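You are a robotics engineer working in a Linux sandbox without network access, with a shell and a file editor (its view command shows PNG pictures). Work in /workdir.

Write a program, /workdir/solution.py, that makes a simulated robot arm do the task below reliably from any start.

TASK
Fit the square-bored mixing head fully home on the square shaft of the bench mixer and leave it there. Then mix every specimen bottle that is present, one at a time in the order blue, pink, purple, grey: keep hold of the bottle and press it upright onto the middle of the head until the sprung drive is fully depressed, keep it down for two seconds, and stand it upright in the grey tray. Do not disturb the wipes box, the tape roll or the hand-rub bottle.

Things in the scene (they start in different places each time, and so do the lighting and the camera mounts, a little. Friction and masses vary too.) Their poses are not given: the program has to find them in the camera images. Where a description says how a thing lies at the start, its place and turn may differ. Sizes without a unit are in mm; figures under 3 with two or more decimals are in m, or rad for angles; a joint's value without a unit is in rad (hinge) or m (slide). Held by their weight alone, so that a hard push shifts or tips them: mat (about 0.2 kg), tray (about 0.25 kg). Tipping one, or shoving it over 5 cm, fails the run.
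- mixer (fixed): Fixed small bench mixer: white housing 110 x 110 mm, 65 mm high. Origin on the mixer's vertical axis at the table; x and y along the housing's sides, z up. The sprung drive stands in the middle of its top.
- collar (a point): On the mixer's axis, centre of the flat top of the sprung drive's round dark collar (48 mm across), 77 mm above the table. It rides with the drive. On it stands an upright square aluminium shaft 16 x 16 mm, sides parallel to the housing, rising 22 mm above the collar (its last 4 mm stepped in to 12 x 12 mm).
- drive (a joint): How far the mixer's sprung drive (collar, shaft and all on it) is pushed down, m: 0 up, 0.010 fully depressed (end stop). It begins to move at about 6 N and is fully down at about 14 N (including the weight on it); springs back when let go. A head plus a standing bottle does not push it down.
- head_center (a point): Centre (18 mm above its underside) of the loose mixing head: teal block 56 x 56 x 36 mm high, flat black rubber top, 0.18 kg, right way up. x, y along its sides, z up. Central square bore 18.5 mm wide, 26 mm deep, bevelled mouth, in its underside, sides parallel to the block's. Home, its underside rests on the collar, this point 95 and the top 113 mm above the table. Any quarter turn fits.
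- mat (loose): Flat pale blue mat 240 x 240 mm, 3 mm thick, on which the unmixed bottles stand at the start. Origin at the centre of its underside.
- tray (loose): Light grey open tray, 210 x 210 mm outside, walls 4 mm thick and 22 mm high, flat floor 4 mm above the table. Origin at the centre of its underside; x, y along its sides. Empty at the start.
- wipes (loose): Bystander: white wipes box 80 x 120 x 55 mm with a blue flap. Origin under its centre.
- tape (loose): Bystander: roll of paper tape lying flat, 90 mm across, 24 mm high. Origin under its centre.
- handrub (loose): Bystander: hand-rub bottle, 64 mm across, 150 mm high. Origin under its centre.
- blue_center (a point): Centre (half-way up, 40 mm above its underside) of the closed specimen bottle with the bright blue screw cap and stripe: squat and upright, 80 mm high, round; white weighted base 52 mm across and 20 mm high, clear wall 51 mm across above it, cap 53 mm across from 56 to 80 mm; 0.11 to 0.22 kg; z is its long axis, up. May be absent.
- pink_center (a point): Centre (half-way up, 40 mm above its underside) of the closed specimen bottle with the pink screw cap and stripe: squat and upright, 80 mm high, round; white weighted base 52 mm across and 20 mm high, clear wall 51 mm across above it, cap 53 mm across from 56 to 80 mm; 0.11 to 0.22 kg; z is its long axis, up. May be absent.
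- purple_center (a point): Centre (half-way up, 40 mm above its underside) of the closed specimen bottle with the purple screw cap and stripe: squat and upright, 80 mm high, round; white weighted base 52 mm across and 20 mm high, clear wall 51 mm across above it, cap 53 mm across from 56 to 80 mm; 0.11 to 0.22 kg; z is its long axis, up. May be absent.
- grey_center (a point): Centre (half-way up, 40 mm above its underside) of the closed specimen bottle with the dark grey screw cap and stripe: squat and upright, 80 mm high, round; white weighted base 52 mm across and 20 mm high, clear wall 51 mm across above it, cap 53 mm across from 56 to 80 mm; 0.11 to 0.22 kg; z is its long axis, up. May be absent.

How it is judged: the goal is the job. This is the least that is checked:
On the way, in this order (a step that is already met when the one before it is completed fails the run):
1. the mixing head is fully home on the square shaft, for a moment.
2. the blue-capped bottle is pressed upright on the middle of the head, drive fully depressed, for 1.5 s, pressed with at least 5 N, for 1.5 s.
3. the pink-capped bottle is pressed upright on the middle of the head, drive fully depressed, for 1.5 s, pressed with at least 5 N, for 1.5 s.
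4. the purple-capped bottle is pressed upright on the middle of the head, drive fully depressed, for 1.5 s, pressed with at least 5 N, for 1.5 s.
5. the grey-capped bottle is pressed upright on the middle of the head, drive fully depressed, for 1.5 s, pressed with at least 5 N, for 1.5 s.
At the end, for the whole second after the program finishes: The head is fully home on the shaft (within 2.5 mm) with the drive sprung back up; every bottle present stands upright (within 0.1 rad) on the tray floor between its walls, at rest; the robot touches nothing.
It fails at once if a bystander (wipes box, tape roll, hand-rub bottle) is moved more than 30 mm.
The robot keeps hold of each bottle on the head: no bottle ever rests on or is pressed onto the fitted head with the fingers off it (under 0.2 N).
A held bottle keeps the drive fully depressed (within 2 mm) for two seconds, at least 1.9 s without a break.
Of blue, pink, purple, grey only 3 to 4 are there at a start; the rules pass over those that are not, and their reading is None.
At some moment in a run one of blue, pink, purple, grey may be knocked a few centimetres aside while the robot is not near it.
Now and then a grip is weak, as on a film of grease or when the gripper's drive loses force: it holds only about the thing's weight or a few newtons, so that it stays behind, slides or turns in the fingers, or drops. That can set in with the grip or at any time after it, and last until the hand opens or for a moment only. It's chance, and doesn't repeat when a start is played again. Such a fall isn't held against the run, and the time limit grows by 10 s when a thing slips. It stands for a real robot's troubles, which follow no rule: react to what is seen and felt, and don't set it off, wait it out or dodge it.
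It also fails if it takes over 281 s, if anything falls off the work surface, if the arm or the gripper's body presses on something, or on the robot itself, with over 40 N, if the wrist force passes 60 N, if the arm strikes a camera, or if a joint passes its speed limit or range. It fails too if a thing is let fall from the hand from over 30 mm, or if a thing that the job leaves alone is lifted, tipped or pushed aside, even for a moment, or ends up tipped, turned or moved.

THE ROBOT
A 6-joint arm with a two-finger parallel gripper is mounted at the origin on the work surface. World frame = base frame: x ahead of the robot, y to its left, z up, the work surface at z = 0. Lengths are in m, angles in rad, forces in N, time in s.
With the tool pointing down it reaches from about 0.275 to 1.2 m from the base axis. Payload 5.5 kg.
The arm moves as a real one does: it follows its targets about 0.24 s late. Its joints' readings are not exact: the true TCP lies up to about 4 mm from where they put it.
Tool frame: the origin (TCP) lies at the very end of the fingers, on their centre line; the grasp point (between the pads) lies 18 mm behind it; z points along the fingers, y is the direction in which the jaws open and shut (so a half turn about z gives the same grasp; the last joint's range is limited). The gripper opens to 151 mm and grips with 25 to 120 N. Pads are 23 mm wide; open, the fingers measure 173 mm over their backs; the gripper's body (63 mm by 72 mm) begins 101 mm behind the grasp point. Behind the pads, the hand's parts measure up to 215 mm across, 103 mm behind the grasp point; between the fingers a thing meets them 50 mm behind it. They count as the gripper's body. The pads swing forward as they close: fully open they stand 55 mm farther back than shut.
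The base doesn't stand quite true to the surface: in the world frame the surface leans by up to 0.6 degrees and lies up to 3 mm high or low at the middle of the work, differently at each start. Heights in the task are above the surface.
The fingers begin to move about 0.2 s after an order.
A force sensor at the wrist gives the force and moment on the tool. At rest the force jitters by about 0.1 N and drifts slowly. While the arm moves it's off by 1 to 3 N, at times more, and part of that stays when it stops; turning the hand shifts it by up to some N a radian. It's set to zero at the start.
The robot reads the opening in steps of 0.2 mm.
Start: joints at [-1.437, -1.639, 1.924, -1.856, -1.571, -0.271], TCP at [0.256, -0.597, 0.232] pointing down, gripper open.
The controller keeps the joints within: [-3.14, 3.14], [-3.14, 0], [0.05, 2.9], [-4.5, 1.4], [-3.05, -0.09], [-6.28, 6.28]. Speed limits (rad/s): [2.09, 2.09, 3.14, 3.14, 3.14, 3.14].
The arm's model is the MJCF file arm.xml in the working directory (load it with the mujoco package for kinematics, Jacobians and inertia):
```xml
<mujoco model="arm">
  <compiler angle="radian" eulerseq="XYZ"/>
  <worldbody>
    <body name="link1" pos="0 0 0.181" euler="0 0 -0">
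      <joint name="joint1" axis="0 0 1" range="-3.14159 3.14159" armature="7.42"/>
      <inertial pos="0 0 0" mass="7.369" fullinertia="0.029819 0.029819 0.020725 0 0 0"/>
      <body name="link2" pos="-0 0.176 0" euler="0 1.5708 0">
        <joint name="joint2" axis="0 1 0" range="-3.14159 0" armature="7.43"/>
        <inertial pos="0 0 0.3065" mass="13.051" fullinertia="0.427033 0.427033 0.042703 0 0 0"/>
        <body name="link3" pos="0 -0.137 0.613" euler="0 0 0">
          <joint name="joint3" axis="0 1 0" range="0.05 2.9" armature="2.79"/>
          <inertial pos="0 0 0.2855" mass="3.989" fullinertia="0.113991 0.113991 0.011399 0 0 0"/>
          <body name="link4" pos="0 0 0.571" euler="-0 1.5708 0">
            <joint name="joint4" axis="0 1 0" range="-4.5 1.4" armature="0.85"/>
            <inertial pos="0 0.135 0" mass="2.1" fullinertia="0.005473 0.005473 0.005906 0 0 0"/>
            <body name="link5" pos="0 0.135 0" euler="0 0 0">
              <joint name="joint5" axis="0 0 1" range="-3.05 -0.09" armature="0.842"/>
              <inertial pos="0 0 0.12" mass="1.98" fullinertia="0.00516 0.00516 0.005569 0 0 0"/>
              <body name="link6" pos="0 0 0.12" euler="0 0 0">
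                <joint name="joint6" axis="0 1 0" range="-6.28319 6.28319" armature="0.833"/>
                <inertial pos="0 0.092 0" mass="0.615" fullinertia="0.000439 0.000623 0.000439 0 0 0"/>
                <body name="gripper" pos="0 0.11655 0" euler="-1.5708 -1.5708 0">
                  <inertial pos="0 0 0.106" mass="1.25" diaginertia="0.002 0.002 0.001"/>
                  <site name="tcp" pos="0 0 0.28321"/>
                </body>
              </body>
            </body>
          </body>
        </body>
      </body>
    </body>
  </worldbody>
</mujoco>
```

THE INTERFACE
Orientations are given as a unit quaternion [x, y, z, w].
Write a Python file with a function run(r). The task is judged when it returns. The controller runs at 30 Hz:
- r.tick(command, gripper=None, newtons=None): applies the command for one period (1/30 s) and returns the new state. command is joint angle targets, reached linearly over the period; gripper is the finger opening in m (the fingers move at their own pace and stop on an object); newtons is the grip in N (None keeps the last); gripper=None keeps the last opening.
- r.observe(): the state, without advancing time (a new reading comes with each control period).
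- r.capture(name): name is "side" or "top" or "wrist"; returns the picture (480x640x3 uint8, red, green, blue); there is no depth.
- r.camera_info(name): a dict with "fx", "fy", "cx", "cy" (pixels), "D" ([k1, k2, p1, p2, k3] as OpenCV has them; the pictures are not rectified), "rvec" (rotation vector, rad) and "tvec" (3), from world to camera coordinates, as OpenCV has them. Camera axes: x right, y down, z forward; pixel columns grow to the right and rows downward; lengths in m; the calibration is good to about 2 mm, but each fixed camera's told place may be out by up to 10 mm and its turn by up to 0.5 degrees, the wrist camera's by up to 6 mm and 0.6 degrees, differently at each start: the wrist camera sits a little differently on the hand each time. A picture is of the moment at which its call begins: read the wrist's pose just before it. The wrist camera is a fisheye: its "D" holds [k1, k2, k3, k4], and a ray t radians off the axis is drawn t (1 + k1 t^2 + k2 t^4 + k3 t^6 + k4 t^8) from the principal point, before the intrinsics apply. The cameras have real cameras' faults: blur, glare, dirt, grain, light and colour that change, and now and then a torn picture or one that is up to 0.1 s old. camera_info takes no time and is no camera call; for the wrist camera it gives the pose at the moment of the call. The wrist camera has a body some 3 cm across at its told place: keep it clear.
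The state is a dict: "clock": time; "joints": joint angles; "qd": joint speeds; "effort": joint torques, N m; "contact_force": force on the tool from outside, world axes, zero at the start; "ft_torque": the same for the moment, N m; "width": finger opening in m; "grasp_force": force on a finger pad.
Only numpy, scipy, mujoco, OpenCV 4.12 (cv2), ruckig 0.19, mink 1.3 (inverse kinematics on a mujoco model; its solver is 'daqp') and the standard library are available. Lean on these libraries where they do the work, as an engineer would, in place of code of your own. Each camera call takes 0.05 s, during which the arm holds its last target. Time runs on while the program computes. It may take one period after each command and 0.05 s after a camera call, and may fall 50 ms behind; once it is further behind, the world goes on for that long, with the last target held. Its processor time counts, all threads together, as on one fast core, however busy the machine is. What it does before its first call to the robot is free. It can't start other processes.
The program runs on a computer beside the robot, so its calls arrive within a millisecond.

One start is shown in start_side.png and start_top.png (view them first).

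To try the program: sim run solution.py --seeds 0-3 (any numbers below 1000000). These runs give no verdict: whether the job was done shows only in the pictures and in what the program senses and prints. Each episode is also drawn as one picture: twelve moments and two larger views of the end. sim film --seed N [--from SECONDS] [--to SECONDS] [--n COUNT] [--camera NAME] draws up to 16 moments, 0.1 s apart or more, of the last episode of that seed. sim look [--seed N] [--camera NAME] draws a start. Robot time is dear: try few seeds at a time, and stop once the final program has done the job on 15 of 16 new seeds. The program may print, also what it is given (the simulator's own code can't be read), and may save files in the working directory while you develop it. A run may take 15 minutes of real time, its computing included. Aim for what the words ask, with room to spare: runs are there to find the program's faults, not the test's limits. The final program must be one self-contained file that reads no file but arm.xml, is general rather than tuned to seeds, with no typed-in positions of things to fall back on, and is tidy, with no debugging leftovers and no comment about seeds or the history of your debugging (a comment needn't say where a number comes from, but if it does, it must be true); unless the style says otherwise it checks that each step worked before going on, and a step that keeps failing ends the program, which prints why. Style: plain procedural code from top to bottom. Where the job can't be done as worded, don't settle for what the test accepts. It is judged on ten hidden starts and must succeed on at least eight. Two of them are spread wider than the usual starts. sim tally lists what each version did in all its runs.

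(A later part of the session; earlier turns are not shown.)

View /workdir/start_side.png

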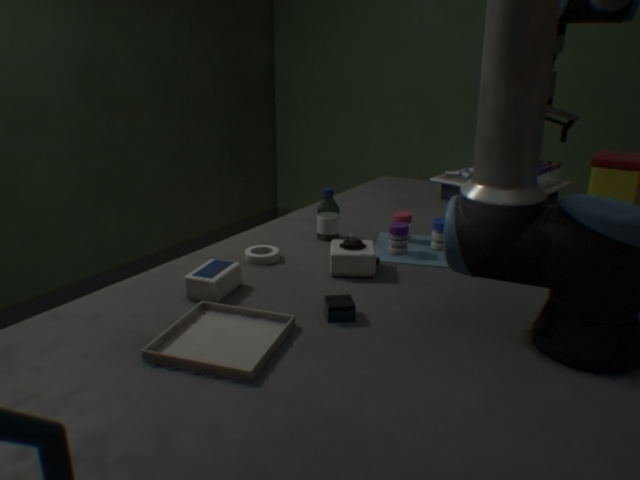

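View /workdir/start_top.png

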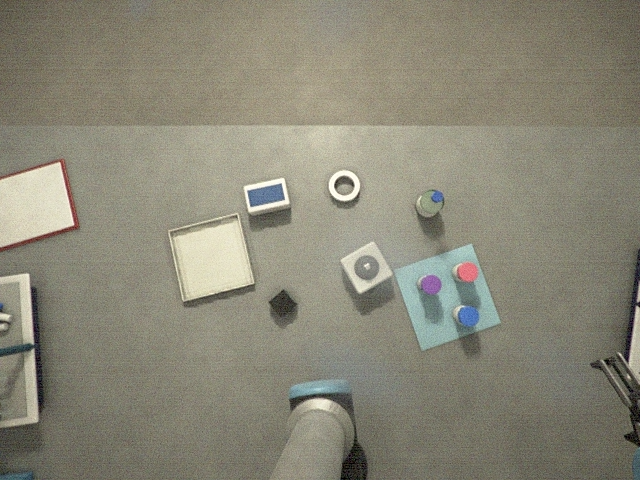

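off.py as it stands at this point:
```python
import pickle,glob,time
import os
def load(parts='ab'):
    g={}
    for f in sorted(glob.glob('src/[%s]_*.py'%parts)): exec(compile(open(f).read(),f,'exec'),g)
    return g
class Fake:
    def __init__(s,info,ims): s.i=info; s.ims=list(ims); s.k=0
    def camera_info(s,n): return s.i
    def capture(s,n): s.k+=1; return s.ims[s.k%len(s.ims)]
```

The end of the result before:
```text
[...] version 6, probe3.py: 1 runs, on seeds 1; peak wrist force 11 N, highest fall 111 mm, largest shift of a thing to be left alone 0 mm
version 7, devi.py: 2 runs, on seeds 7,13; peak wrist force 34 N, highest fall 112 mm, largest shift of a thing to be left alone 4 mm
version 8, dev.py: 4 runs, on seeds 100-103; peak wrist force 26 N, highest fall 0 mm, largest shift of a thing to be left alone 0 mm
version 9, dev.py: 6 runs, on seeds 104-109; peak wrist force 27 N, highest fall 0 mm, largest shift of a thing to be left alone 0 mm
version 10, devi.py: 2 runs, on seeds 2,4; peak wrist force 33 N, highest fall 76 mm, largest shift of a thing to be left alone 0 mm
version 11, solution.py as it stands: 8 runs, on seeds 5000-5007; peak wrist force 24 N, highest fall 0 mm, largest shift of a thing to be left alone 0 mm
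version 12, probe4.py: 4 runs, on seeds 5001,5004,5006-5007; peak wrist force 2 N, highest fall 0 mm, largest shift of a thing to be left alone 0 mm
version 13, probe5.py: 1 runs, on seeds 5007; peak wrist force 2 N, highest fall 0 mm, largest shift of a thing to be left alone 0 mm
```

```bash
cd /workdir && cat > v1.py <<'E'
import pickle,cv2,numpy as np,sys
T=[]
for n in ['27258591','27258917','27261396','27261609']:
    R=pickle.load(open(f'data/r_{n}.pkl','rb')); print(n,[(v[0][:30],round(v[1],1)) for v in R['views']]); print(R['views'][0][3])
    im=cv2.imdecode(R['views'][0][4],1)[...,::-1]; T.append(cv2.resize(im[80:420,80:560],None,fx=2,fy=2,interpolation=cv2.INTER_CUBIC))
cv2.imwrite('a.png',np.vstack([np.hstack(T[:2]),np.hstack(T[2:])]))
T=[]
for n in ['27258591','27258917','27261396','27261609']:
    R=pickle.load(open(f'data/r_{n}.pkl','rb'))
    V=[v for v in R['views'] if v[2]=='wrist'][:4]
    T.append(np.hstack([cv2.imdecode(v[4],1)[:300,80:560,::-1] for v in V]+[np.zeros((300,480,3),np.uint8)]*(4-len(V))))
cv2.imwrite('b.png',np.vstack(T))
d=pickle.load(open('data/start_1799221539971.pkl','rb')); print(d['info'])
E
python v1.py; cat p4.py p5.py; sim --help | head -30
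```

View /workdir/a.png

View /workdir/b.png

View /workdir/pics/film_33_5005.png

```text
27258591 [('_run<run<run<main', 0.3), ('wrist_view<look<g<bottle_look', 3.5), ('wrist_view<look<g<bottle_look', 6.4), ('wrist_view<look<g<bottle_look', 8.2), ('wrist_view<look<g<head_look', 10.8), ('wrist_view<look<g<mixer_look', 12.6)]
{'fx': 431.4, 'fy': 430.9333333333333, 'cx': 329.1466666666667, 'cy': 240.1, 'D': array([-5.457e-02,  6.415e-02,  2.800e-04, -1.000e-05, -2.073e-02]), 'rvec': array([ 2.17977649, -2.17337579,  0.13846567]), 'tvec': array([-0.01535317,  0.59024329,  1.13739148])}
27258917 [('_run<run<run<main', 0.3), ('wrist_view<look<g<bottle_look', 4.7), ('wrist_view<look<g<bottle_look', 7.3), ('wrist_view<look<g<bottle_look', 9.2), ('wrist_view<look<g<head_look', 11.2), ('wrist_view<look<g<mixer_look', 12.7)]
{'fx': 431.4, 'fy': 430.9333333333333, 'cx': 329.1466666666667, 'cy': 240.1, 'D': array([-5.457e-02,  6.415e-02,  2.800e-04, -1.000e-05, -2.073e-02]), 'rvec': array([ 2.15595815, -2.13734888,  0.1255435 ]), 'tvec': array([0.00782271, 0.61662175, 1.14795733])}
27261396 [('_run<run<run<main', 0.3), ('wrist_view<look<g<bottle_look', 3.5), ('wrist_view<look<g<bottle_look', 7.1), ('wrist_view<look<g<bottle_look', 9.0), ('wrist_view<look<g<head_look', 11.6), ('wrist_view<look<g<mixer_look', 13.3)]
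{'fx': 431.4, 'fy': 430.9333333333333, 'cx': 329.1466666666667, 'cy': 240.1, 'D': array([-5.457e-02,  6.415e-02,  2.800e-04, -1.000e-05, -2.073e-02]), 'rvec': array([ 2.14651102, -2.20377625,  0.08263473]), 'tvec': array([0.01999292, 0.59316291, 1.18906539])}
27261609 [('_run<run<run<main', 0.3), ('wrist_view<look<g<bottle_look', 3.5), ('wrist_view<look<g<bottle_look', 6.4), ('wrist_view<look<g<bottle_look', 8.3), ('wrist_view<look<g<head_look', 10.7), ('wrist_view<look<g<mixer_look', 12.4)]
{'fx': 431.4, 'fy': 430.9333333333333, 'cx': 329.1466666666667, 'cy': 240.1, 'D': array([-5.457e-02,  6.415e-02,  2.800e-04, -1.000e-05, -2.073e-02]), 'rvec': array([ 2.12996636, -2.18094872,  0.08772797]), 'tvec': array([0.02324456, 0.59481353, 1.15380886])}
{'top': {'fx': 431.4, 'fy': 430.9333333333333, 'cx': 329.1466666666667, 'cy': 240.1, 'D': array([-5.457e-02,  6.415e-02,  2.800e-04, -1.000e-05, -2.073e-02]), 'rvec': array([ 2.17692079, -2.149635  ,  0.15869402]), 'tvec': array([-0.01875555,  0.61972481,  1.1676839 ])}, 'side': {'fx': 535.28, 'fy': 535.28, 'cx': 319.5, 'cy': 239.5, 'D': array([0., 0., 0., 0., 0.]), 'rvec': array([ 0.67607773, -2.25102784,  1.54242597]), 'tvec': array([0.51442646, 0.19468815, 0.99545453])}, 'wrist': {'fx': 237.05, 'fy': 237.6, 'cx': 319.5, 'cy': 239.5, 'D': array([0.3497, 0.0012, 0.    , 0.    ]), 'rvec': array([-0.60707099,  2.96899275,  0.51026699]), 'tvec': array([-0.01183083,  0.5461941 ,  0.67665758])}}
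def _run(r):
    state = r.observe(); position, rotation = forward(state["joints"])
    arm = {"r": r, "state": state, "joints": np.array(state["joints"]), "held width": None,"weak time":0,
           "pose": np.array([*position, math.atan2(rotation[1, 0], rotation[0, 0]), 0]),
           "camera offset": np.array([.0908,.0125]), "camera error": np.zeros(2)}
    scene = survey(take_view(r, "top", 7)); scene.update(bottles={}, mixed=[])
    def bottle_look(back,turn,z):
        v=look(arm,scene['mat'],z,back,arm['pose'][3]+turn); return sorted(note_bottles(scene,v,scene['mat'],.2))
    print(bottle_look(.05,0,SEARCH_HEIGHT),bottle_look(.1,1.6,SEARCH_HEIGHT),bottle_look(0,0,LOOK_HEIGHT))
    def head_look():
        g=scene['head guesses'][0]; v=look(arm,g); return g,see_head(scene,v,g)
    print(head_look())
    def mixer_look(): look(arm,scene['mixer'])
    mixer_look()
def _run(r):
    state = r.observe(); position, rotation = forward(state["joints"])
    arm = {"r": r, "state": state, "joints": np.array(state["joints"]), "held width": None,"weak time":0,
           "pose": np.array([*position, math.atan2(rotation[1, 0], rotation[0, 0]), 0]),
           "camera offset": np.array([.0908,.0125]), "camera error": np.zeros(2)}
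    scene = survey(take_view(r, "top", 7)); take_view(r,'side'); wrist_view(arm)
    look(arm,scene['mat'],SEARCH_HEIGHT,.05)
    for k in range(4): hold(arm,2.5); wrist_view(arm)
    for y in (0,1.57,3.1,-1.57): look(arm,scene['mat'],LOOK_HEIGHT,.2,y)
    look(arm,scene['mat'],LOOK_HEIGHT,0,0); move(arm,z=.07); wrist_view(arm); rise(arm,.2)
usage: sim [-h] {run,look,film,tally} ...

positional arguments:
  {run,look,film,tally}

options:
  -h, --help            show this help message and exit
```

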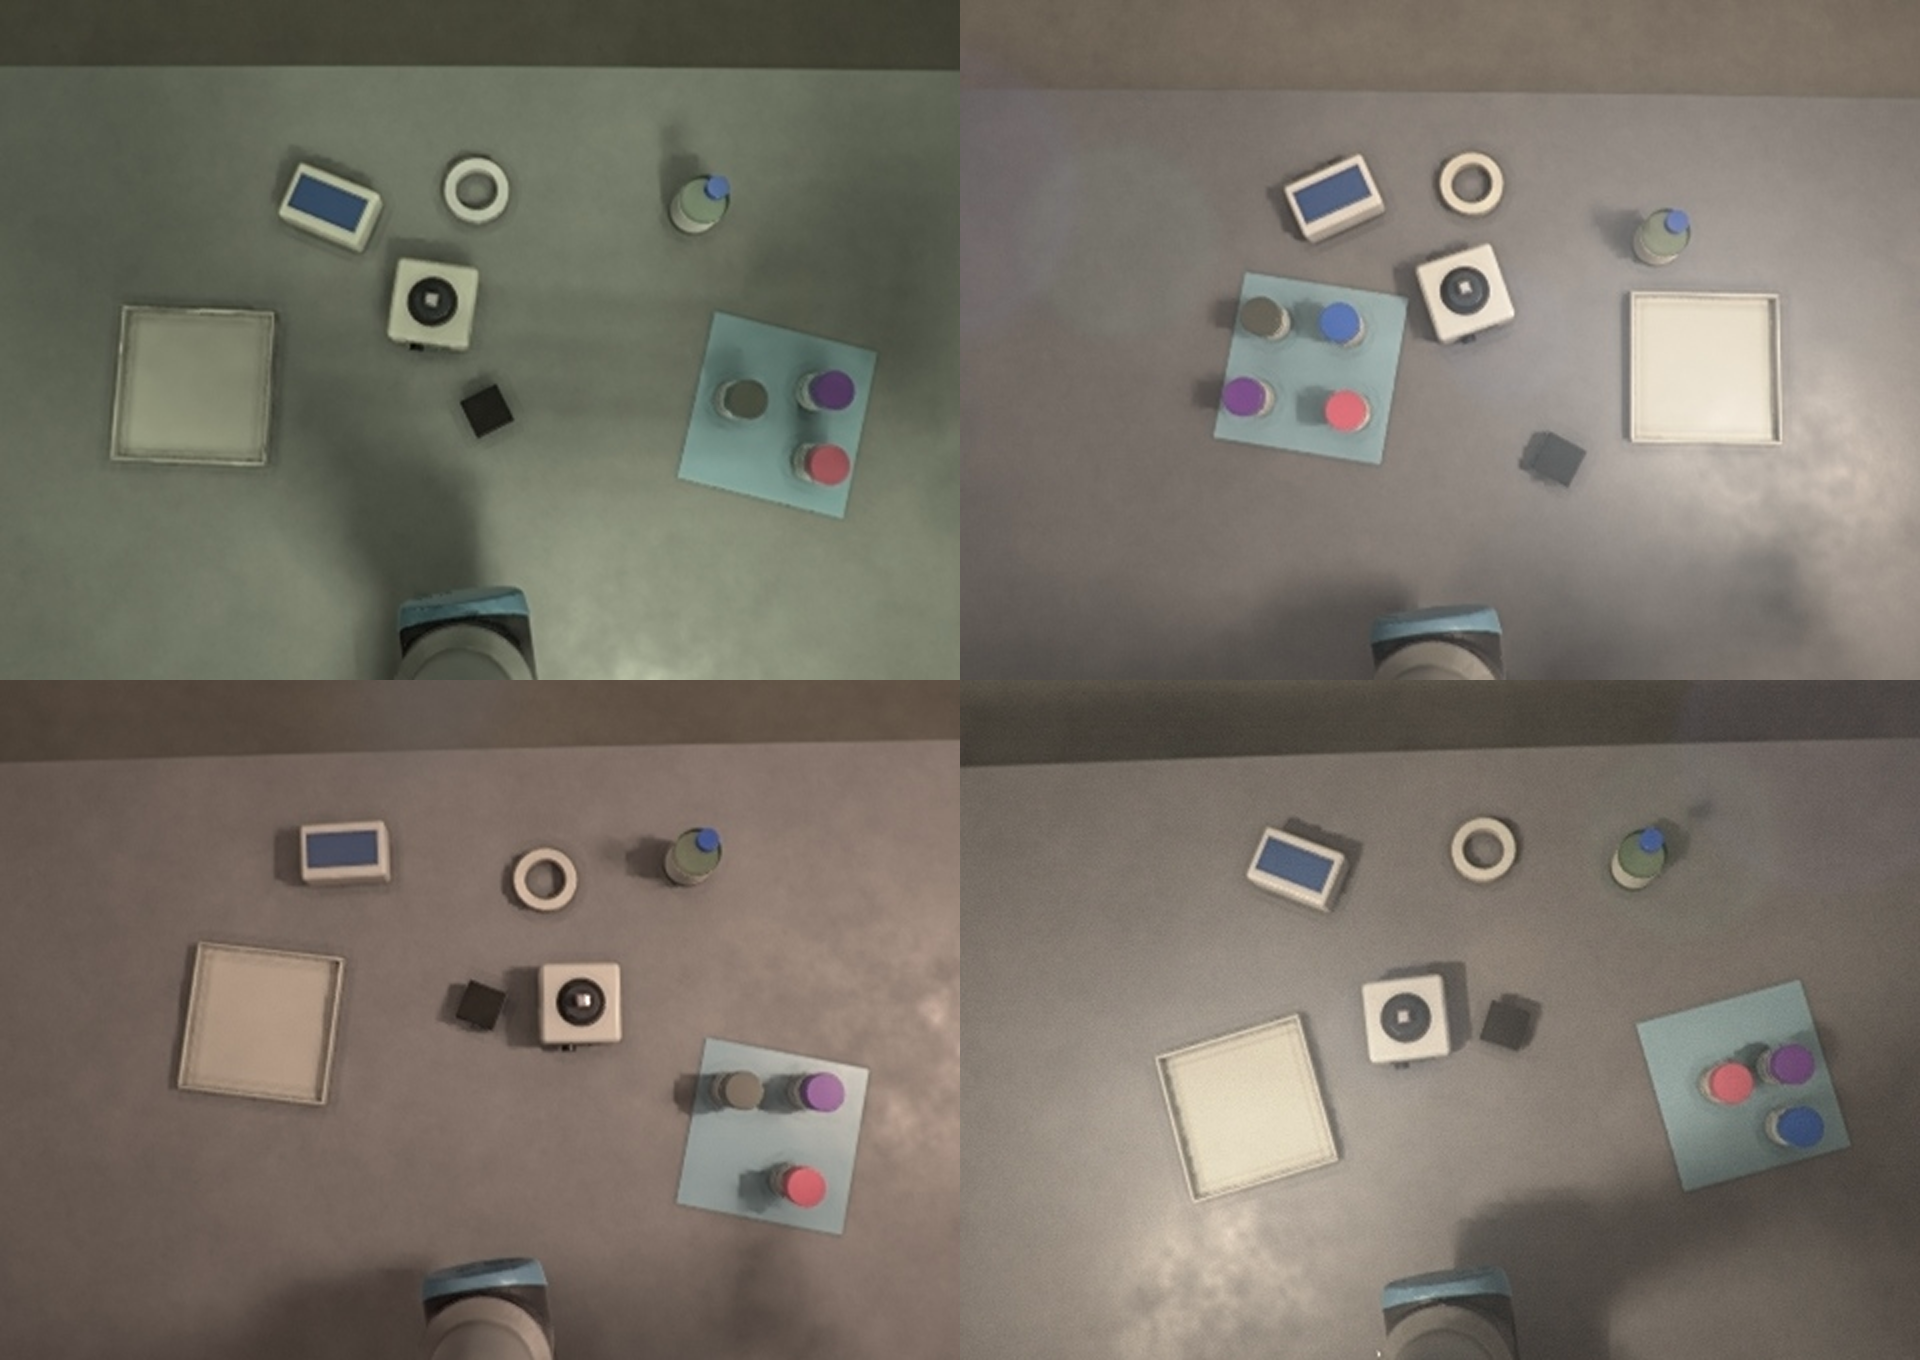

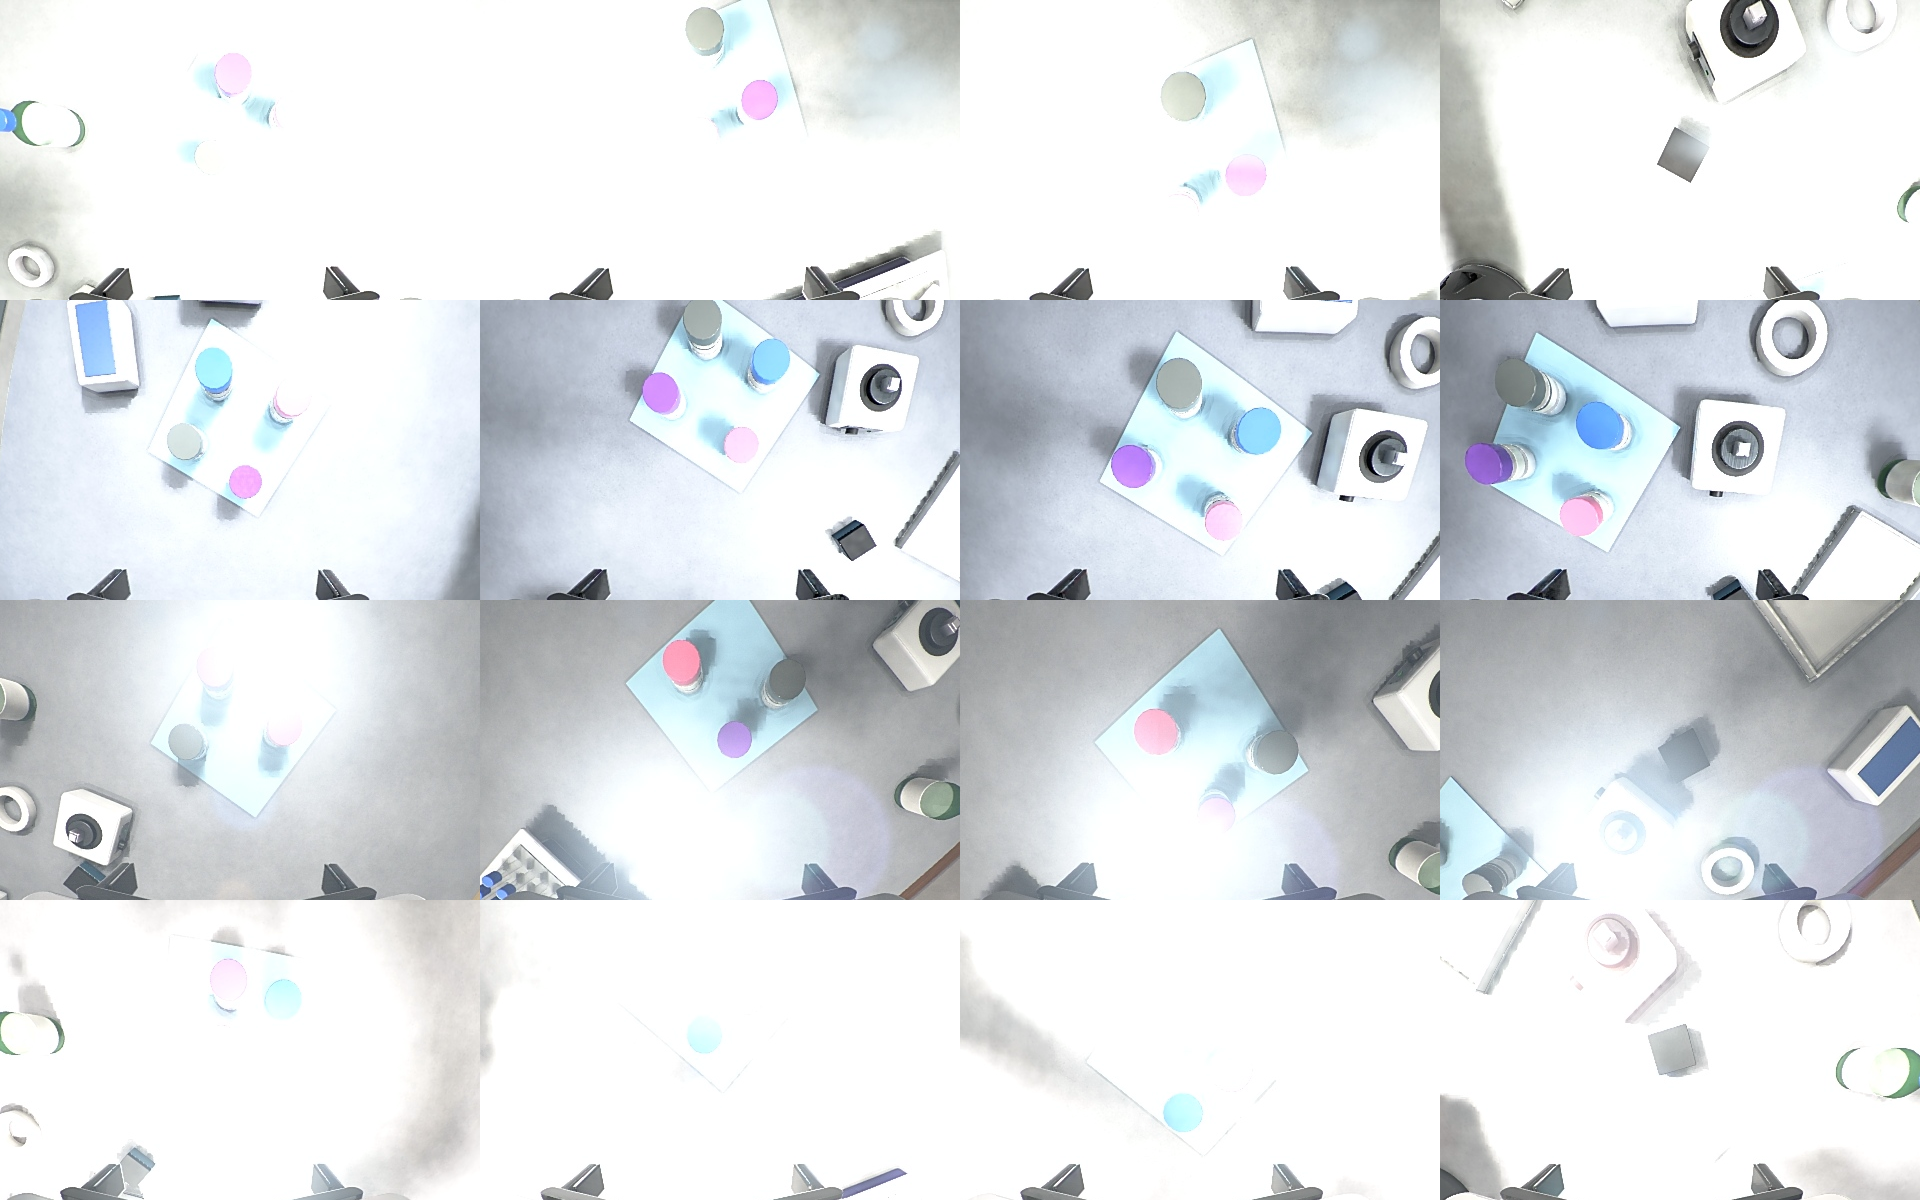

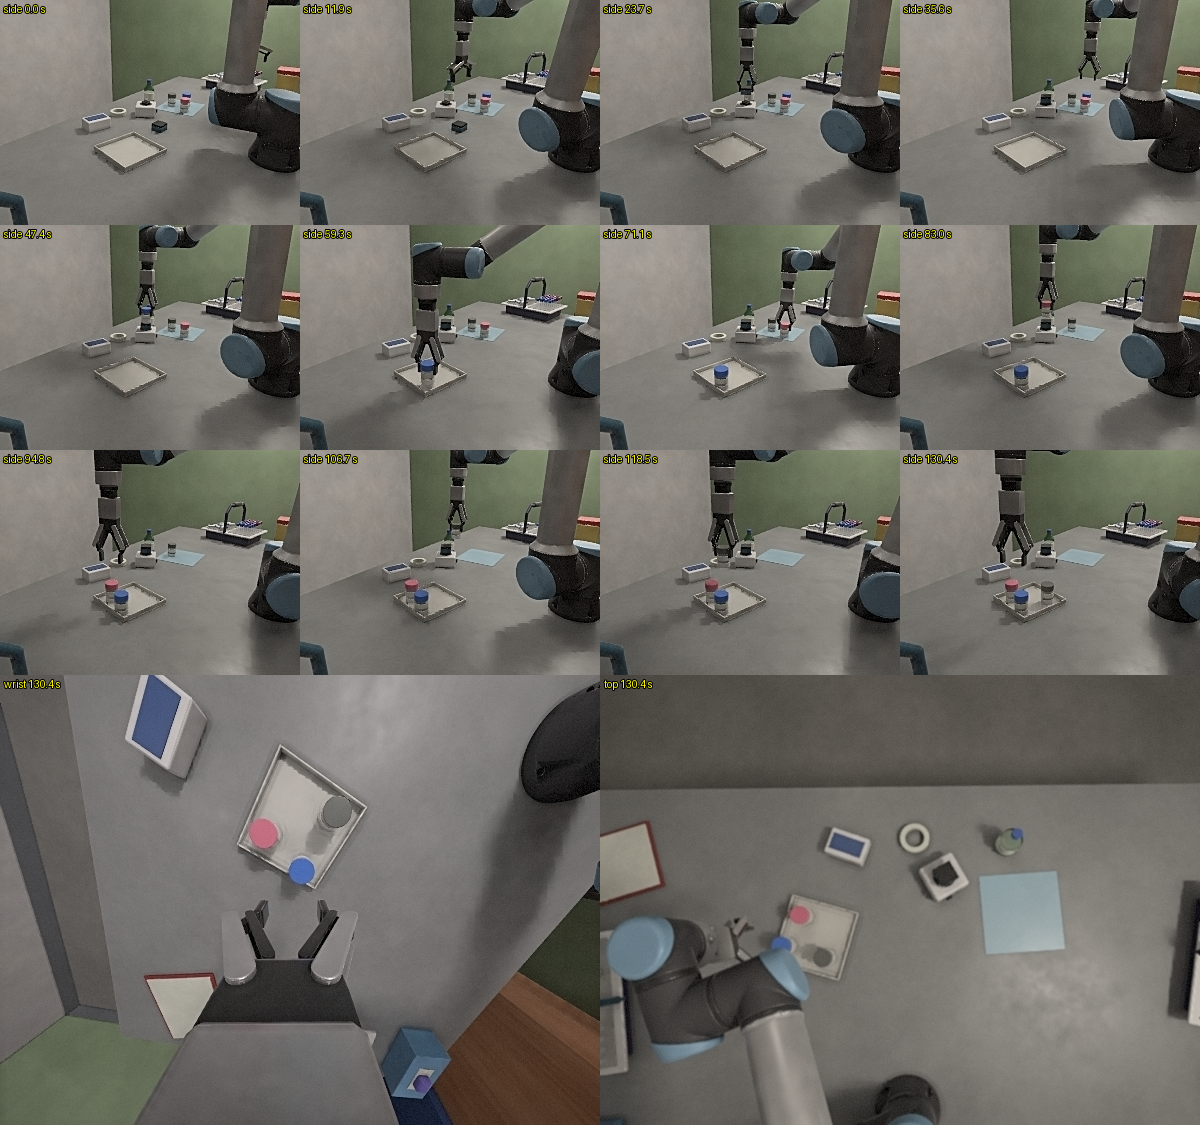

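```bash
cd /workdir && cat > t11.py <<'E'
from off import *
globals().update(load('abcd'))
np.set_printoptions(suppress=True,precision=1,linewidth=220)
def mk(v): return take_view(Fake(v[3],[cv2.imdecode(v[4],1)]),v[2],1)
out={}
for fn in sorted(glob.glob('data/r_*.pkl')):
    R=pickle.load(open(fn,'rb')); V=R['views']
    if not isinstance(V[0][4],np.ndarray): print(fn,'fmt',type(V[0][4])); continue
    top=mk(V[0]); sc=survey(top); L=R['log']
    rows=[];cs=[];ys=[]
    def yaw_at(t): return L[np.argmin(abs(L[:,0]-t)),4]
    for v in V:
        if 'measure_mixer' in v[0]:
            w=mk(v); plan,grid=plan_view(w,sc['mixer'][:2],.09,HOUSING_TOP,.002); rough=grid[peaks(ring_scores(plan,.002),grid)[0]]
            ring,q=fit_outline(w,[*rough,0,RING_RADIUS],HOUSING_TOP,False,-1)
            rows.append(np.hstack([np.eye(2),-orientation(yaw_at(v[1]),0)[:2,:2]])); cs.append(ring[:2])
            h,q=max((fit_outline(w,[*ring[:2],y,HOUSING_SIDE/2],HOUSING_TOP,True,1) for y in sc['mixer'][2]+np.arange(6)*QUARTER/6),key=lambda f:f[1]); ys.append(h[2])
    if len(rows)<3: print(fn,'no mixer'); continue
    s=np.linalg.lstsq(np.vstack(rows),np.hstack(cs))[0]; T=dict(mixer=np.append(s[:2],ys[0]+np.median(wrap(np.array(ys)-ys[0],QUARTER))),caps={},err=s[2:])
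    def mw(v):
        w=mk(v); w['position']+=orientation(yaw_at(v[1]),0)[:,:2]@s[2:]; return w
    for v in V[1:]:
        if 'spot_bottle' in v[0] or 'find_bottle' in v[0]:
            w=mw(v)
            for c,p in standing_caps(w,w['position'][:2],.06,MAT_TOP,[],{}).items():
                if distance(p,w['position'])<.02: T['caps'].setdefault(c,p)
        if 'find_head' in v[0] and 'head' not in T:
            w=mw(v); h,_=see_head(sc,w,w['position'])
            if h is not None: T['head']=h
        if 'stand_in_tray' in v[0] and 'remember' not in v[0] and 'slide' not in v[0] and 'tray' not in T:
            w=mw(v); g=sc['tray']+[*(T['mixer']-sc['mixer'])[:2],0]; t=fit_tray(w,g)
            if t is not g: T['tray']=t
    out[fn]=T; print(fn,list(T),list(T['caps']))
pickle.dump(out,open('truth.pkl','wb'))
E
python t11.py
```

```text
data/r_22932597.pkl ['mixer', 'caps', 'err', 'head', 'tray'] ['blue', 'pink', 'purple', 'grey']
data/r_23008879.pkl ['mixer', 'caps', 'err', 'head', 'tray'] ['blue', 'pink', 'purple', 'grey']
data/r_23336064.pkl ['mixer', 'caps', 'err'] ['grey', 'purple', 'pink', 'blue']
data/r_24499059.pkl ['mixer', 'caps', 'err', 'head', 'tray'] ['blue', 'pink']
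data/r_24625763.pkl ['mixer', 'caps', 'err', 'head', 'tray'] ['blue', 'pink', 'purple']
data/r_24960866.pkl ['mixer', 'caps', 'err', 'head', 'tray'] ['pink', 'purple', 'grey']
data/r_24968578.pkl ['mixer', 'caps', 'err', 'head', 'tray'] ['blue', 'purple', 'grey']
data/r_24992843.pkl ['mixer', 'caps', 'err', 'head', 'tray'] ['pink', 'purple', 'grey']
data/r_25103568.pkl ['mixer', 'caps', 'err', 'head', 'tray'] ['blue', 'pink', 'purple', 'grey']
data/r_25600240.pkl ['mixer', 'caps', 'err', 'head', 'tray'] ['blue', 'pink', 'purple', 'grey']
data/r_25647037.pkl ['mixer', 'caps', 'err', 'head', 'tray'] ['blue', 'pink', 'grey']
data/r_25652356.pkl ['mixer', 'caps', 'err', 'head', 'tray'] ['blue', 'pink', 'purple', 'grey']
data/r_25708297.pkl ['mixer', 'caps', 'err', 'head', 'tray'] ['blue', 'pink', 'purple', 'grey']
data/r_25839001.pkl ['mixer', 'caps', 'err', 'head', 'tray'] ['blue', 'pink', 'purple']
data/r_25975728.pkl ['mixer', 'caps', 'err', 'head', 'tray'] ['blue', 'pink', 'purple', 'grey']
data/r_26137633.pkl ['mixer', 'caps', 'err', 'head'] []
data/r_26471936.pkl ['mixer', 'caps', 'err', 'head', 'tray'] ['blue', 'purple', 'grey']
data/r_27258591.pkl no mixer
data/r_27258917.pkl no mixer
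data/r_27261396.pkl no mixer
data/r_27261609.pkl no mixer
data/r_27359338.pkl no mixer
```

```bash
cd /workdir && cat > t12.py <<'E'
from off import *
globals().update(load('abcd'))
np.set_printoptions(suppress=True,precision=1,linewidth=220)
def mk(v): return take_view(Fake(v[3],[cv2.imdecode(v[4],1)]),v[2],1)
TR=pickle.load(open('truth.pkl','rb'))
for fn,T in TR.items():
    R=pickle.load(open(fn,'rb')); top=mk(R['views'][0]); sc=survey(top)
    ring,q=fit_outline(top,[*sc['mixer'][:2],0,RING_RADIUS],HOUSING_TOP,False,-1)
    h,qh=fit_outline(top,[*ring[:2],sc['mixer'][2],HOUSING_SIDE/2],HOUSING_TOP,True,1)
    off=T['mixer'][:2]-ring[:2]; top['position'][:2]+=off
    s=f"{fn[7:15]} off {off*1e3} ring q{q:.2f} r{ring[3]*1e3:.1f} hous q{qh:.2f} dyaw {np.degrees(wrap(h[2]-T['mixer'][2],QUARTER)):.1f}"
    if 'tray' in T:
        g=sc['tray']+[*off,0]; t=fit_tray(top,g); e=lambda t:np.append((t-T['tray'])[:2]*1e3,np.degrees(wrap(t[2]-T['tray'][2],QUARTER)))
        s+=f" tray rough {e(g)} fine {e(t) if t is not g else None}"
    if 'head' in T:
        g=sc['head guesses'][0]+[*off,0]; hd,q=fit_outline(top,[*g,HEAD_SIDE/2],HEAD_HEIGHT,True,-1,HEAD_HEIGHT)
        s+=f" head q{q:.2f} {(hd[:2]-T['head'][:2])*1e3} {np.degrees(wrap(hd[2]-T['head'][2],QUARTER)):.1f} s{hd[3]*2e3:.1f}"
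    print(s); s='      '
    for c,p in T['caps'].items():
        best=max((fit_outline(top,[*p,0,CAP_RADIUS],MAT_TOP+BOTTLE_HEIGHT,False,0,d) for d in (0,CAP_HEIGHT)),key=lambda f:f[1])
        a=fit_outline(top,[*p,0,CAP_RADIUS],MAT_TOP+BOTTLE_HEIGHT,False,0,CAP_HEIGHT)
        s+=f" {c} q{best[1]:.2f} {(best[0][:2]-p)*1e3} | q{a[1]:.2f} r{a[0][3]*1e3:.1f} {(a[0][:2]-p)*1e3};"
    print(s)
E
python t12.py
```

```text
22932597 off [10.   2.1] ring q0.97 r33.8 hous q0.67 dyaw -0.7 tray rough [ 6.1 -2.9 -0.2] fine [-3.3 -2.3  0. ] head q0.94 [-0.5  0.1] 0.1 s55.5
       blue q0.77 [-0.  -0.9] | q0.77 r26.2 [-0.  -0.9]; pink q0.62 [-0.8 -2.1] | q0.62 r26.5 [-0.8 -2.1]; purple q0.20 [-4. -0.] | q0.12 r25.0 [-4.5  0.5]; grey q0.83 [-0. -1.] | q0.78 r25.7 [ 0. -0.];
23008879 off [2.  5.8] ring q0.89 r33.8 hous q0.75 dyaw 0.1 tray rough [-8.2  3.6  1. ] fine [ 1.8  6.8 -0.6] head q0.86 [-1.   1.1] -0.1 s55.6
       blue q0.72 [-3.8  0.6] | q0.72 r26.2 [-3.8  0.6]; pink q0.78 [-3.   1.3] | q0.78 r25.9 [-3.   1.3]; purple q0.72 [-1.7  0.9] | q0.70 r25.8 [-2.2  0.9]; grey q0.61 [-4.1  0.1] | q0.61 r26.2 [-4.1  0.1];
23336064 off [ 9.7 -9.7] ring q0.91 r33.6 hous q0.84 dyaw -0.9
       grey q0.77 [1.1 1.5] | q0.77 r26.5 [1.1 1.5]; purple q0.97 [0.5 0.2] | q0.97 r26.2 [0.5 0.2]; pink q0.77 [-0.6  2.6] | q0.70 r25.6 [0.4 1.8]; blue q0.67 [0.2 1.3] | q0.67 r26.1 [0.2 1.3];
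24499059 off [-1.5  3.6] ring q0.91 r33.9 hous q0.77 dyaw -0.6 tray rough [-6.9 -3.5  1.4] fine [ 0.   1.1 -0.6] head q0.75 [ 1.1 -0.1] 0.1 s55.6
       blue q0.77 [0.1 0.8] | q0.77 r26.3 [-0.7  0.9]; pink q0.23 [-2.5  5.6] | q0.20 r24.1 [-1.5  6.8];
24625763 off [-13.1  -5.5] ring q0.89 r34.1 hous q0.84 dyaw -0.3 tray rough [ 2.5 -5.  -2.4] fine [ 3.8 -1.9  0.2] head q0.78 [-0.1  1.7] -0.6 s56.1
       blue q0.61 [-2.5  1. ] | q0.61 r26.1 [-2.5  1. ]; pink q0.72 [-3.2  1.3] | q0.72 r25.8 [-3.2  1.3]; purple q0.80 [-2.1  1.9] | q0.80 r25.7 [-2.1  1.9];
24960866 off [-0.2  3.6] ring q0.84 r33.9 hous q0.78 dyaw -0.7 tray rough [ 3.5  6.3 -2.8] fine [ 1.2 -3.4 -0.9] head q0.78 [0.8 2. ] 0.7 s56.6
       pink q0.28 [-4.   2.5] | q0.23 r18.0 [ 1.5 -4.1]; purple q0.66 [-0.   2.2] | q0.66 r26.6 [-0.   2.2]; grey q0.86 [0.5 2.6] | q0.86 r26.0 [0.5 2.6];
24968578 off [-9.2 -3.8] ring q0.95 r34.0 hous q0.70 dyaw -1.2 tray rough [-2.4  7.6 -3.2] fine [-0.7  0.2 -0.4] head q0.61 [0.4 4.5] -0.9 s60.8
       blue q0.77 [0.4 1.6] | q0.77 r25.5 [0.4 1.6]; purple q0.34 [ 0.2 -0.6] | q0.34 r25.8 [ 0.2 -0.6]; grey q0.94 [-0.8  2.3] | q0.94 r26.3 [-0.8  2.3];
24992843 off [ -0.4 -13.5] ring q0.89 r33.7 hous q0.66 dyaw 0.4 tray rough [11.5 -2.8  0.9] fine [ 1.1 -0.3 -0.1] head q0.84 [0.2 0.8] -0.2 s55.5
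       pink q0.78 [0.5 2.1] | q0.72 r24.7 [0.3 0.6]; purple q0.39 [-1.2 -6.6] | q0.39 r21.8 [-1.2 -6.6]; grey q0.77 [-0.4  1.8] | q0.77 r25.9 [-0.4  1.8];
25103568 off [ 3.7 15.9] ring q0.89 r33.6 hous q0.78 dyaw -0.1 tray rough [ 3.  -1.5 -1.5] fine [-1.   1.1 -0.1] head q0.97 [0.3 0.8] -0.1 s55.9
       blue q0.91 [2.5 0.4] | q0.91 r26.5 [2.5 0.4]; pink q0.77 [ 3.  -0.2] | q0.77 r26.4 [ 3.  -0.2]; purple q0.81 [2.2 1.5] | q0.77 r26.2 [2.3 0. ]; grey q0.28 [-3.2  1.8] | q0.28 r27.0 [-3.2  1.8];
25600240 off [-1.6  7.7] ring q0.94 r34.0 hous q0.83 dyaw -0.4 tray rough [ 0.4 -2.4 -2.9] fine [ 1.9  0.6 -0.3] head q0.97 [-0.4  0.1] -0.4 s54.6
       blue q0.67 [-2.9  1.3] | q0.67 r26.3 [-2.9  1.3]; pink q0.48 [-49.6   2.1] | q0.48 r-14.6 [-49.6   2.1]; purple q0.67 [-3.4  1.7] | q0.67 r26.0 [-3.4  1.7]; grey q0.92 [-1.8  0.5] | q0.92 r26.3 [-1.8  0.5];
25647037 off [ -8.4 -10.9] ring q0.92 r33.8 hous q0.83 dyaw -1.2 tray rough [-8.   0.9 -2.5] fine [-1.8  2.9 -1.1] head q0.69 [1. 1.] -3.7 s56.7
       blue q0.75 [2.6 0.2] | q0.75 r26.2 [2.6 0.2]; pink q0.34 [-1.3 10.6] | q0.34 r27.5 [-1.3 10.6]; grey q0.80 [3.3 0.2] | q0.80 r26.5 [3.3 0.2];
25652356 off [ 3.1 12.3] ring q0.91 r33.9 hous q0.69 dyaw -0.2 tray rough [7.5 3.3 2.2] fine [-0.2  3.3 -0.7] head q0.95 [2.4 0.7] 0.2 s55.9
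       blue q0.73 [ 2.1 -0.6] | q0.73 r26.0 [ 2.1 -0.6]; pink q0.28 [2.7 2.4] | q0.25 r18.5 [ 5.8 -1.7]; purple q0.73 [3.2 0.9] | q0.73 r25.7 [3.2 0.9]; grey q0.70 [ 1.7 -1.2] | q0.69 r25.9 [1.8 0.1];
25708297 off [ 9.7 -2.2] ring q0.91 r33.5 hous q0.81 dyaw -0.3 tray rough [1.3 8.3 3. ] fine [ 2.1  1.2 -0.2] head q0.95 [1.5 0.7] -0.1 s55.7
       blue q0.28 [-1.3  4.9] | q0.25 r23.5 [-2.2  3.6]; pink q0.75 [ 1.7 -0.9] | q0.70 r25.7 [ 1.6 -0.7]; purple q0.80 [ 1.  -1.4] | q0.80 r25.2 [ 1.  -1.4]; grey q0.80 [ 1.9 -0.8] | q0.80 r25.9 [ 1.9 -0.8];
25839001 off [-0.6  8.1] ring q0.95 r34.1 hous q0.77 dyaw -0.1 tray rough [-11.8  -2.8  -0.8] fine [-2.1  0.6  0.1] head q0.89 [-0.8  1.4] -1.2 s56.1
       blue q0.69 [0.7 2.8] | q0.66 r26.2 [0.2 1.6]; pink q0.17 [9.  1.7] | q0.17 r34.3 [9.  1.7]; purple q0.81 [0.3 2. ] | q0.81 r25.8 [0.3 2. ];
25975728 off [ 1.6 15.8] ring q0.94 r33.8 hous q0.84 dyaw 0.4 tray rough [-3.3 -0.6 -0.3] fine [-0.5  0.7  0.2] head q0.80 [-0.8 -0.9] 1.1 s55.6
       blue q0.73 [-0.7 -2.1] | q0.73 r26.5 [-0.7 -2.1]; pink q0.64 [-0.  -3.8] | q0.64 r25.8 [-0.5 -3.6]; purple q0.75 [-1.1 -3.1] | q0.64 r26.8 [-0.9 -2.6]; grey q0.80 [-0.2 -2.6] | q0.69 r26.3 [-0.6 -2.2];
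26137633 off [ 3.6 -1.6] ring q0.95 r33.6 hous q0.66 dyaw -1.6 head q0.97 [0.5 2.6] -1.3 s56.5
      
26471936 off [-8.1  2.8] ring q0.88 r33.9 hous q0.62 dyaw -0.8 tray rough [ -4.8 -14.2   2.6] fine [-10.   -0.4  -0.3] head q0.89 [1.  1.5] -1.3 s55.0
       blue q0.73 [1.6 3.8] | q0.73 r26.5 [1.6 3.8]; purple q0.80 [-0.2  1.4] | q0.80 r27.1 [-0.2  1.4]; grey q0.34 [ 6.6 -2. ] | q0.34 r22.7 [ 6.6 -2. ];
```

```bash
cd /workdir && cat > tops.py <<'E'
from off import *
import cv2,numpy as np
def tops(g):
    d=pickle.load(open(sorted(glob.glob('data/start*'))[0],'rb'))
    for fn in sorted(glob.glob('data/r_*.pkl')):
        v=pickle.load(open(fn,'rb'))['views'][0]; im=cv2.imdecode(v[4],1)
        yield fn[7:15],im[...,::-1].copy(),g['take_view'](Fake(v[3],[im]),'top',1)
    for fn in ['start_top.png']+[f'pics/look_{i}.png' for i in range(1,38) if i!=7]:
        im=cv2.imread(fn); yield fn[-11:-4],im,g['take_view'](Fake(d['info']['top'],[cv2.GaussianBlur(im[...,::-1],(0,0),0.6)]),'top',1)
E
cat > t13.py <<'E'
from tops import *
G=load('abcd'); globals().update(G)
rows=[];T=[]
for name,im,view in tops(G):
    sc=survey(view); step,z=.003,MAT_TOP+BOTTLE_HEIGHT
    t=time.time()
    plan,grid=plan_view(view,(0.55,0),(0.27,0.6),z,step)
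    contrast=np.sort(np.linalg.norm(disc_contrasts(plan,CAP_RADIUS/step,1.2),axis=-1),axis=0)
    spread=np.sqrt(np.maximum(cv2.blur(plan**2,(10,10))-cv2.blur(plan,(10,10))**2,0).sum(-1))
    score=contrast[:6].mean(0)-2*spread
    score[covered(view,grid,z,fixtures(sc))]=-np.inf
    for cell in peaks(score,grid,8,.04):
        shape,q=max((fit_outline(view,[*grid[cell],0,CAP_RADIUS],z,False,0,d) for d in (0,CAP_HEIGHT)),key=lambda f:f[1])
        face=plan_view(view,shape[:2],.015,z,step)[0]; c=np.median(face.reshape(-1,3),0)
        on=np.abs(square_coordinates(sc['mat'],shape[:2])).max()<.12
        hd=min(distance(shape,h) for h in sc['head guesses'][:1])<.04
        rows.append((name,on,hd,score[cell],q,shape[3]/CAP_RADIUS,cap_colour(face),math.hypot(c[0]-c[1],c[2]-c[1]),math.atan2(c[2]-c[1],c[0]-c[1]),c.mean(),contrast[0][cell],spread[cell]))
print(time.time()-t)
pickle.dump(rows,open('rows.pkl','wb'))
import collections
for k in ('blue','pink','purple','grey',None):
  for on in (True,False):
    A=[r for r in rows if r[6]==k and r[1]==on]
    if not A: continue
    print(k,'on mat' if on else 'off',len(A))
    M=np.array([[r[3],r[4],r[5],r[7],r[8],r[9],r[10],r[11]] for r in A]); np.set_printoptions(suppress=True,precision=2,linewidth=200)
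    print(np.percentile(M,[0,5,25,50,75,95,100],axis=0).T)
E
python t13.py
```

```text
0.5434825420379639
blue on mat 138
[[ 0.03  0.06  0.09  0.11  0.23  0.3   0.32]
 [ 0.22  0.27  0.36  0.44  0.7   0.78  0.91]
 [ 0.67  0.87  0.96  0.99  1.04  1.14  1.46]
 [ 0.15  0.16  0.17  0.19  0.55  0.63  0.66]
 [ 2.01  2.11  2.19  2.65  2.78  2.9   2.97]
 [-0.36 -0.25 -0.07  0.13  0.28  0.41  0.51]
 [ 0.    0.    0.01  0.04  0.21  0.26  0.33]
 [ 0.01  0.01  0.02  0.02  0.03  0.05  0.09]]
blue off 2
[[ 0.08  0.08  0.08  0.09  0.09  0.09  0.09]
 [ 0.33  0.33  0.34  0.36  0.38  0.39  0.39]
 [ 1.11  1.11  1.11  1.11  1.11  1.11  1.11]
 [ 0.19  0.19  0.19  0.19  0.19  0.19  0.19]
 [ 1.9   1.9   1.91  1.91  1.91  1.92  1.92]
 [-0.19 -0.19 -0.19 -0.19 -0.18 -0.18 -0.18]
 [ 0.01  0.01  0.02  0.02  0.03  0.03  0.03]
 [ 0.06  0.06  0.06  0.06  0.06  0.06  0.06]]
pink on mat 51
[[ 0.09  0.14  0.18  0.23  0.25  0.28  0.29]
 [ 0.61  0.62  0.7   0.75  0.8   0.88  0.91]
 [ 0.95  0.95  0.98  0.98  1.    1.02  1.04]
 [ 0.35  0.45  0.54  0.59  0.61  0.64  0.67]
 [ 0.21  0.22  0.24  0.27  0.3   0.36  0.53]
 [-0.14 -0.02  0.06  0.13  0.22  0.34  0.37]
 [ 0.08  0.16  0.18  0.22  0.25  0.27  0.28]
 [ 0.01  0.01  0.02  0.02  0.04  0.05  0.06]]
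purple on mat 55
[[ 0.12  0.15  0.2   0.23  0.26  0.3   0.32]
 [ 0.59  0.64  0.68  0.75  0.82  0.9   1.  ]
 [ 0.91  0.95  0.97  0.98  1.    1.03  1.09]
 [ 0.42  0.49  0.56  0.63  0.66  0.7   0.7 ]
 [ 0.98  0.99  1.02  1.02  1.04  1.06  1.08]
 [-0.3  -0.21 -0.07 -0.03  0.09  0.18  0.29]
 [ 0.1   0.14  0.17  0.2   0.22  0.26  0.27]
 [ 0.01  0.01  0.02  0.03  0.04  0.04  0.05]]
grey on mat 57
[[ 0.03  0.08  0.18  0.24  0.28  0.32  0.42]
 [ 0.41  0.46  0.67  0.77  0.8   0.89  0.92]
 [ 0.86  0.95  0.99  1.    1.01  1.06  1.15]
 [ 0.    0.01  0.03  0.04  0.06  0.07  0.13]
 [-3.13 -2.53 -1.99 -1.79 -1.31  2.09  2.78]
 [-0.55 -0.45 -0.3  -0.2  -0.07  0.05  0.11]
 [ 0.02  0.04  0.09  0.13  0.17  0.26  0.42]
 [ 0.01  0.01  0.02  0.03  0.04  0.06  0.07]]
grey off 91
[[ 0.01  0.04  0.09  0.16  0.26  0.45  0.62]
 [ 0.16  0.23  0.34  0.39  0.44  0.53  0.56]
 [ 0.34  0.78  1.03  1.08  1.11  1.19  1.52]
 [ 0.    0.01  0.02  0.03  0.05  0.08  0.13]
 [-2.95 -1.91 -0.91 -0.14  1.29  2.49  2.9 ]
 [-1.11 -0.97 -0.8  -0.54 -0.2   0.15  0.25]
 [ 0.    0.    0.02  0.07  0.18  0.35  0.56]
 [ 0.01  0.02  0.03  0.04  0.06  0.11  0.14]]
None on mat 15
[[ 0.02  0.04  0.07  0.08  0.11  0.15  0.17]
 [ 0.25  0.25  0.3   0.34  0.39  0.48  0.52]
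 [ 0.77  0.87  0.97  1.01  1.06  1.24  1.29]
 [ 0.11  0.12  0.14  0.14  0.14  0.15  0.15]
 [ 2.49  2.54  2.6   2.67  2.75  2.85  2.85]
 [-0.39 -0.31 -0.16  0.36  0.4   0.46  0.48]
 [ 0.    0.    0.    0.01  0.06  0.15  0.21]
 [ 0.01  0.01  0.02  0.03  0.03  0.09  0.1 ]]
None off 63
[[ 0.02  0.03  0.06  0.08  0.11  0.14  0.14]
 [ 0.08  0.17  0.27  0.3   0.33  0.4   0.47]
 [ 0.71  0.78  0.98  1.12  1.21  2.    2.53]
 [ 0.    0.01  0.03  0.04  0.06  0.09  0.15]
 [-3.04 -1.87 -1.39 -0.9  -0.05  2.49  2.86]
 [-0.2   0.22  0.38  0.45  0.56  0.63  0.7 ]
 [ 0.    0.    0.    0.    0.01  0.03  0.09]
 [ 0.    0.01  0.02  0.03  0.05  0.07  0.09]]
```

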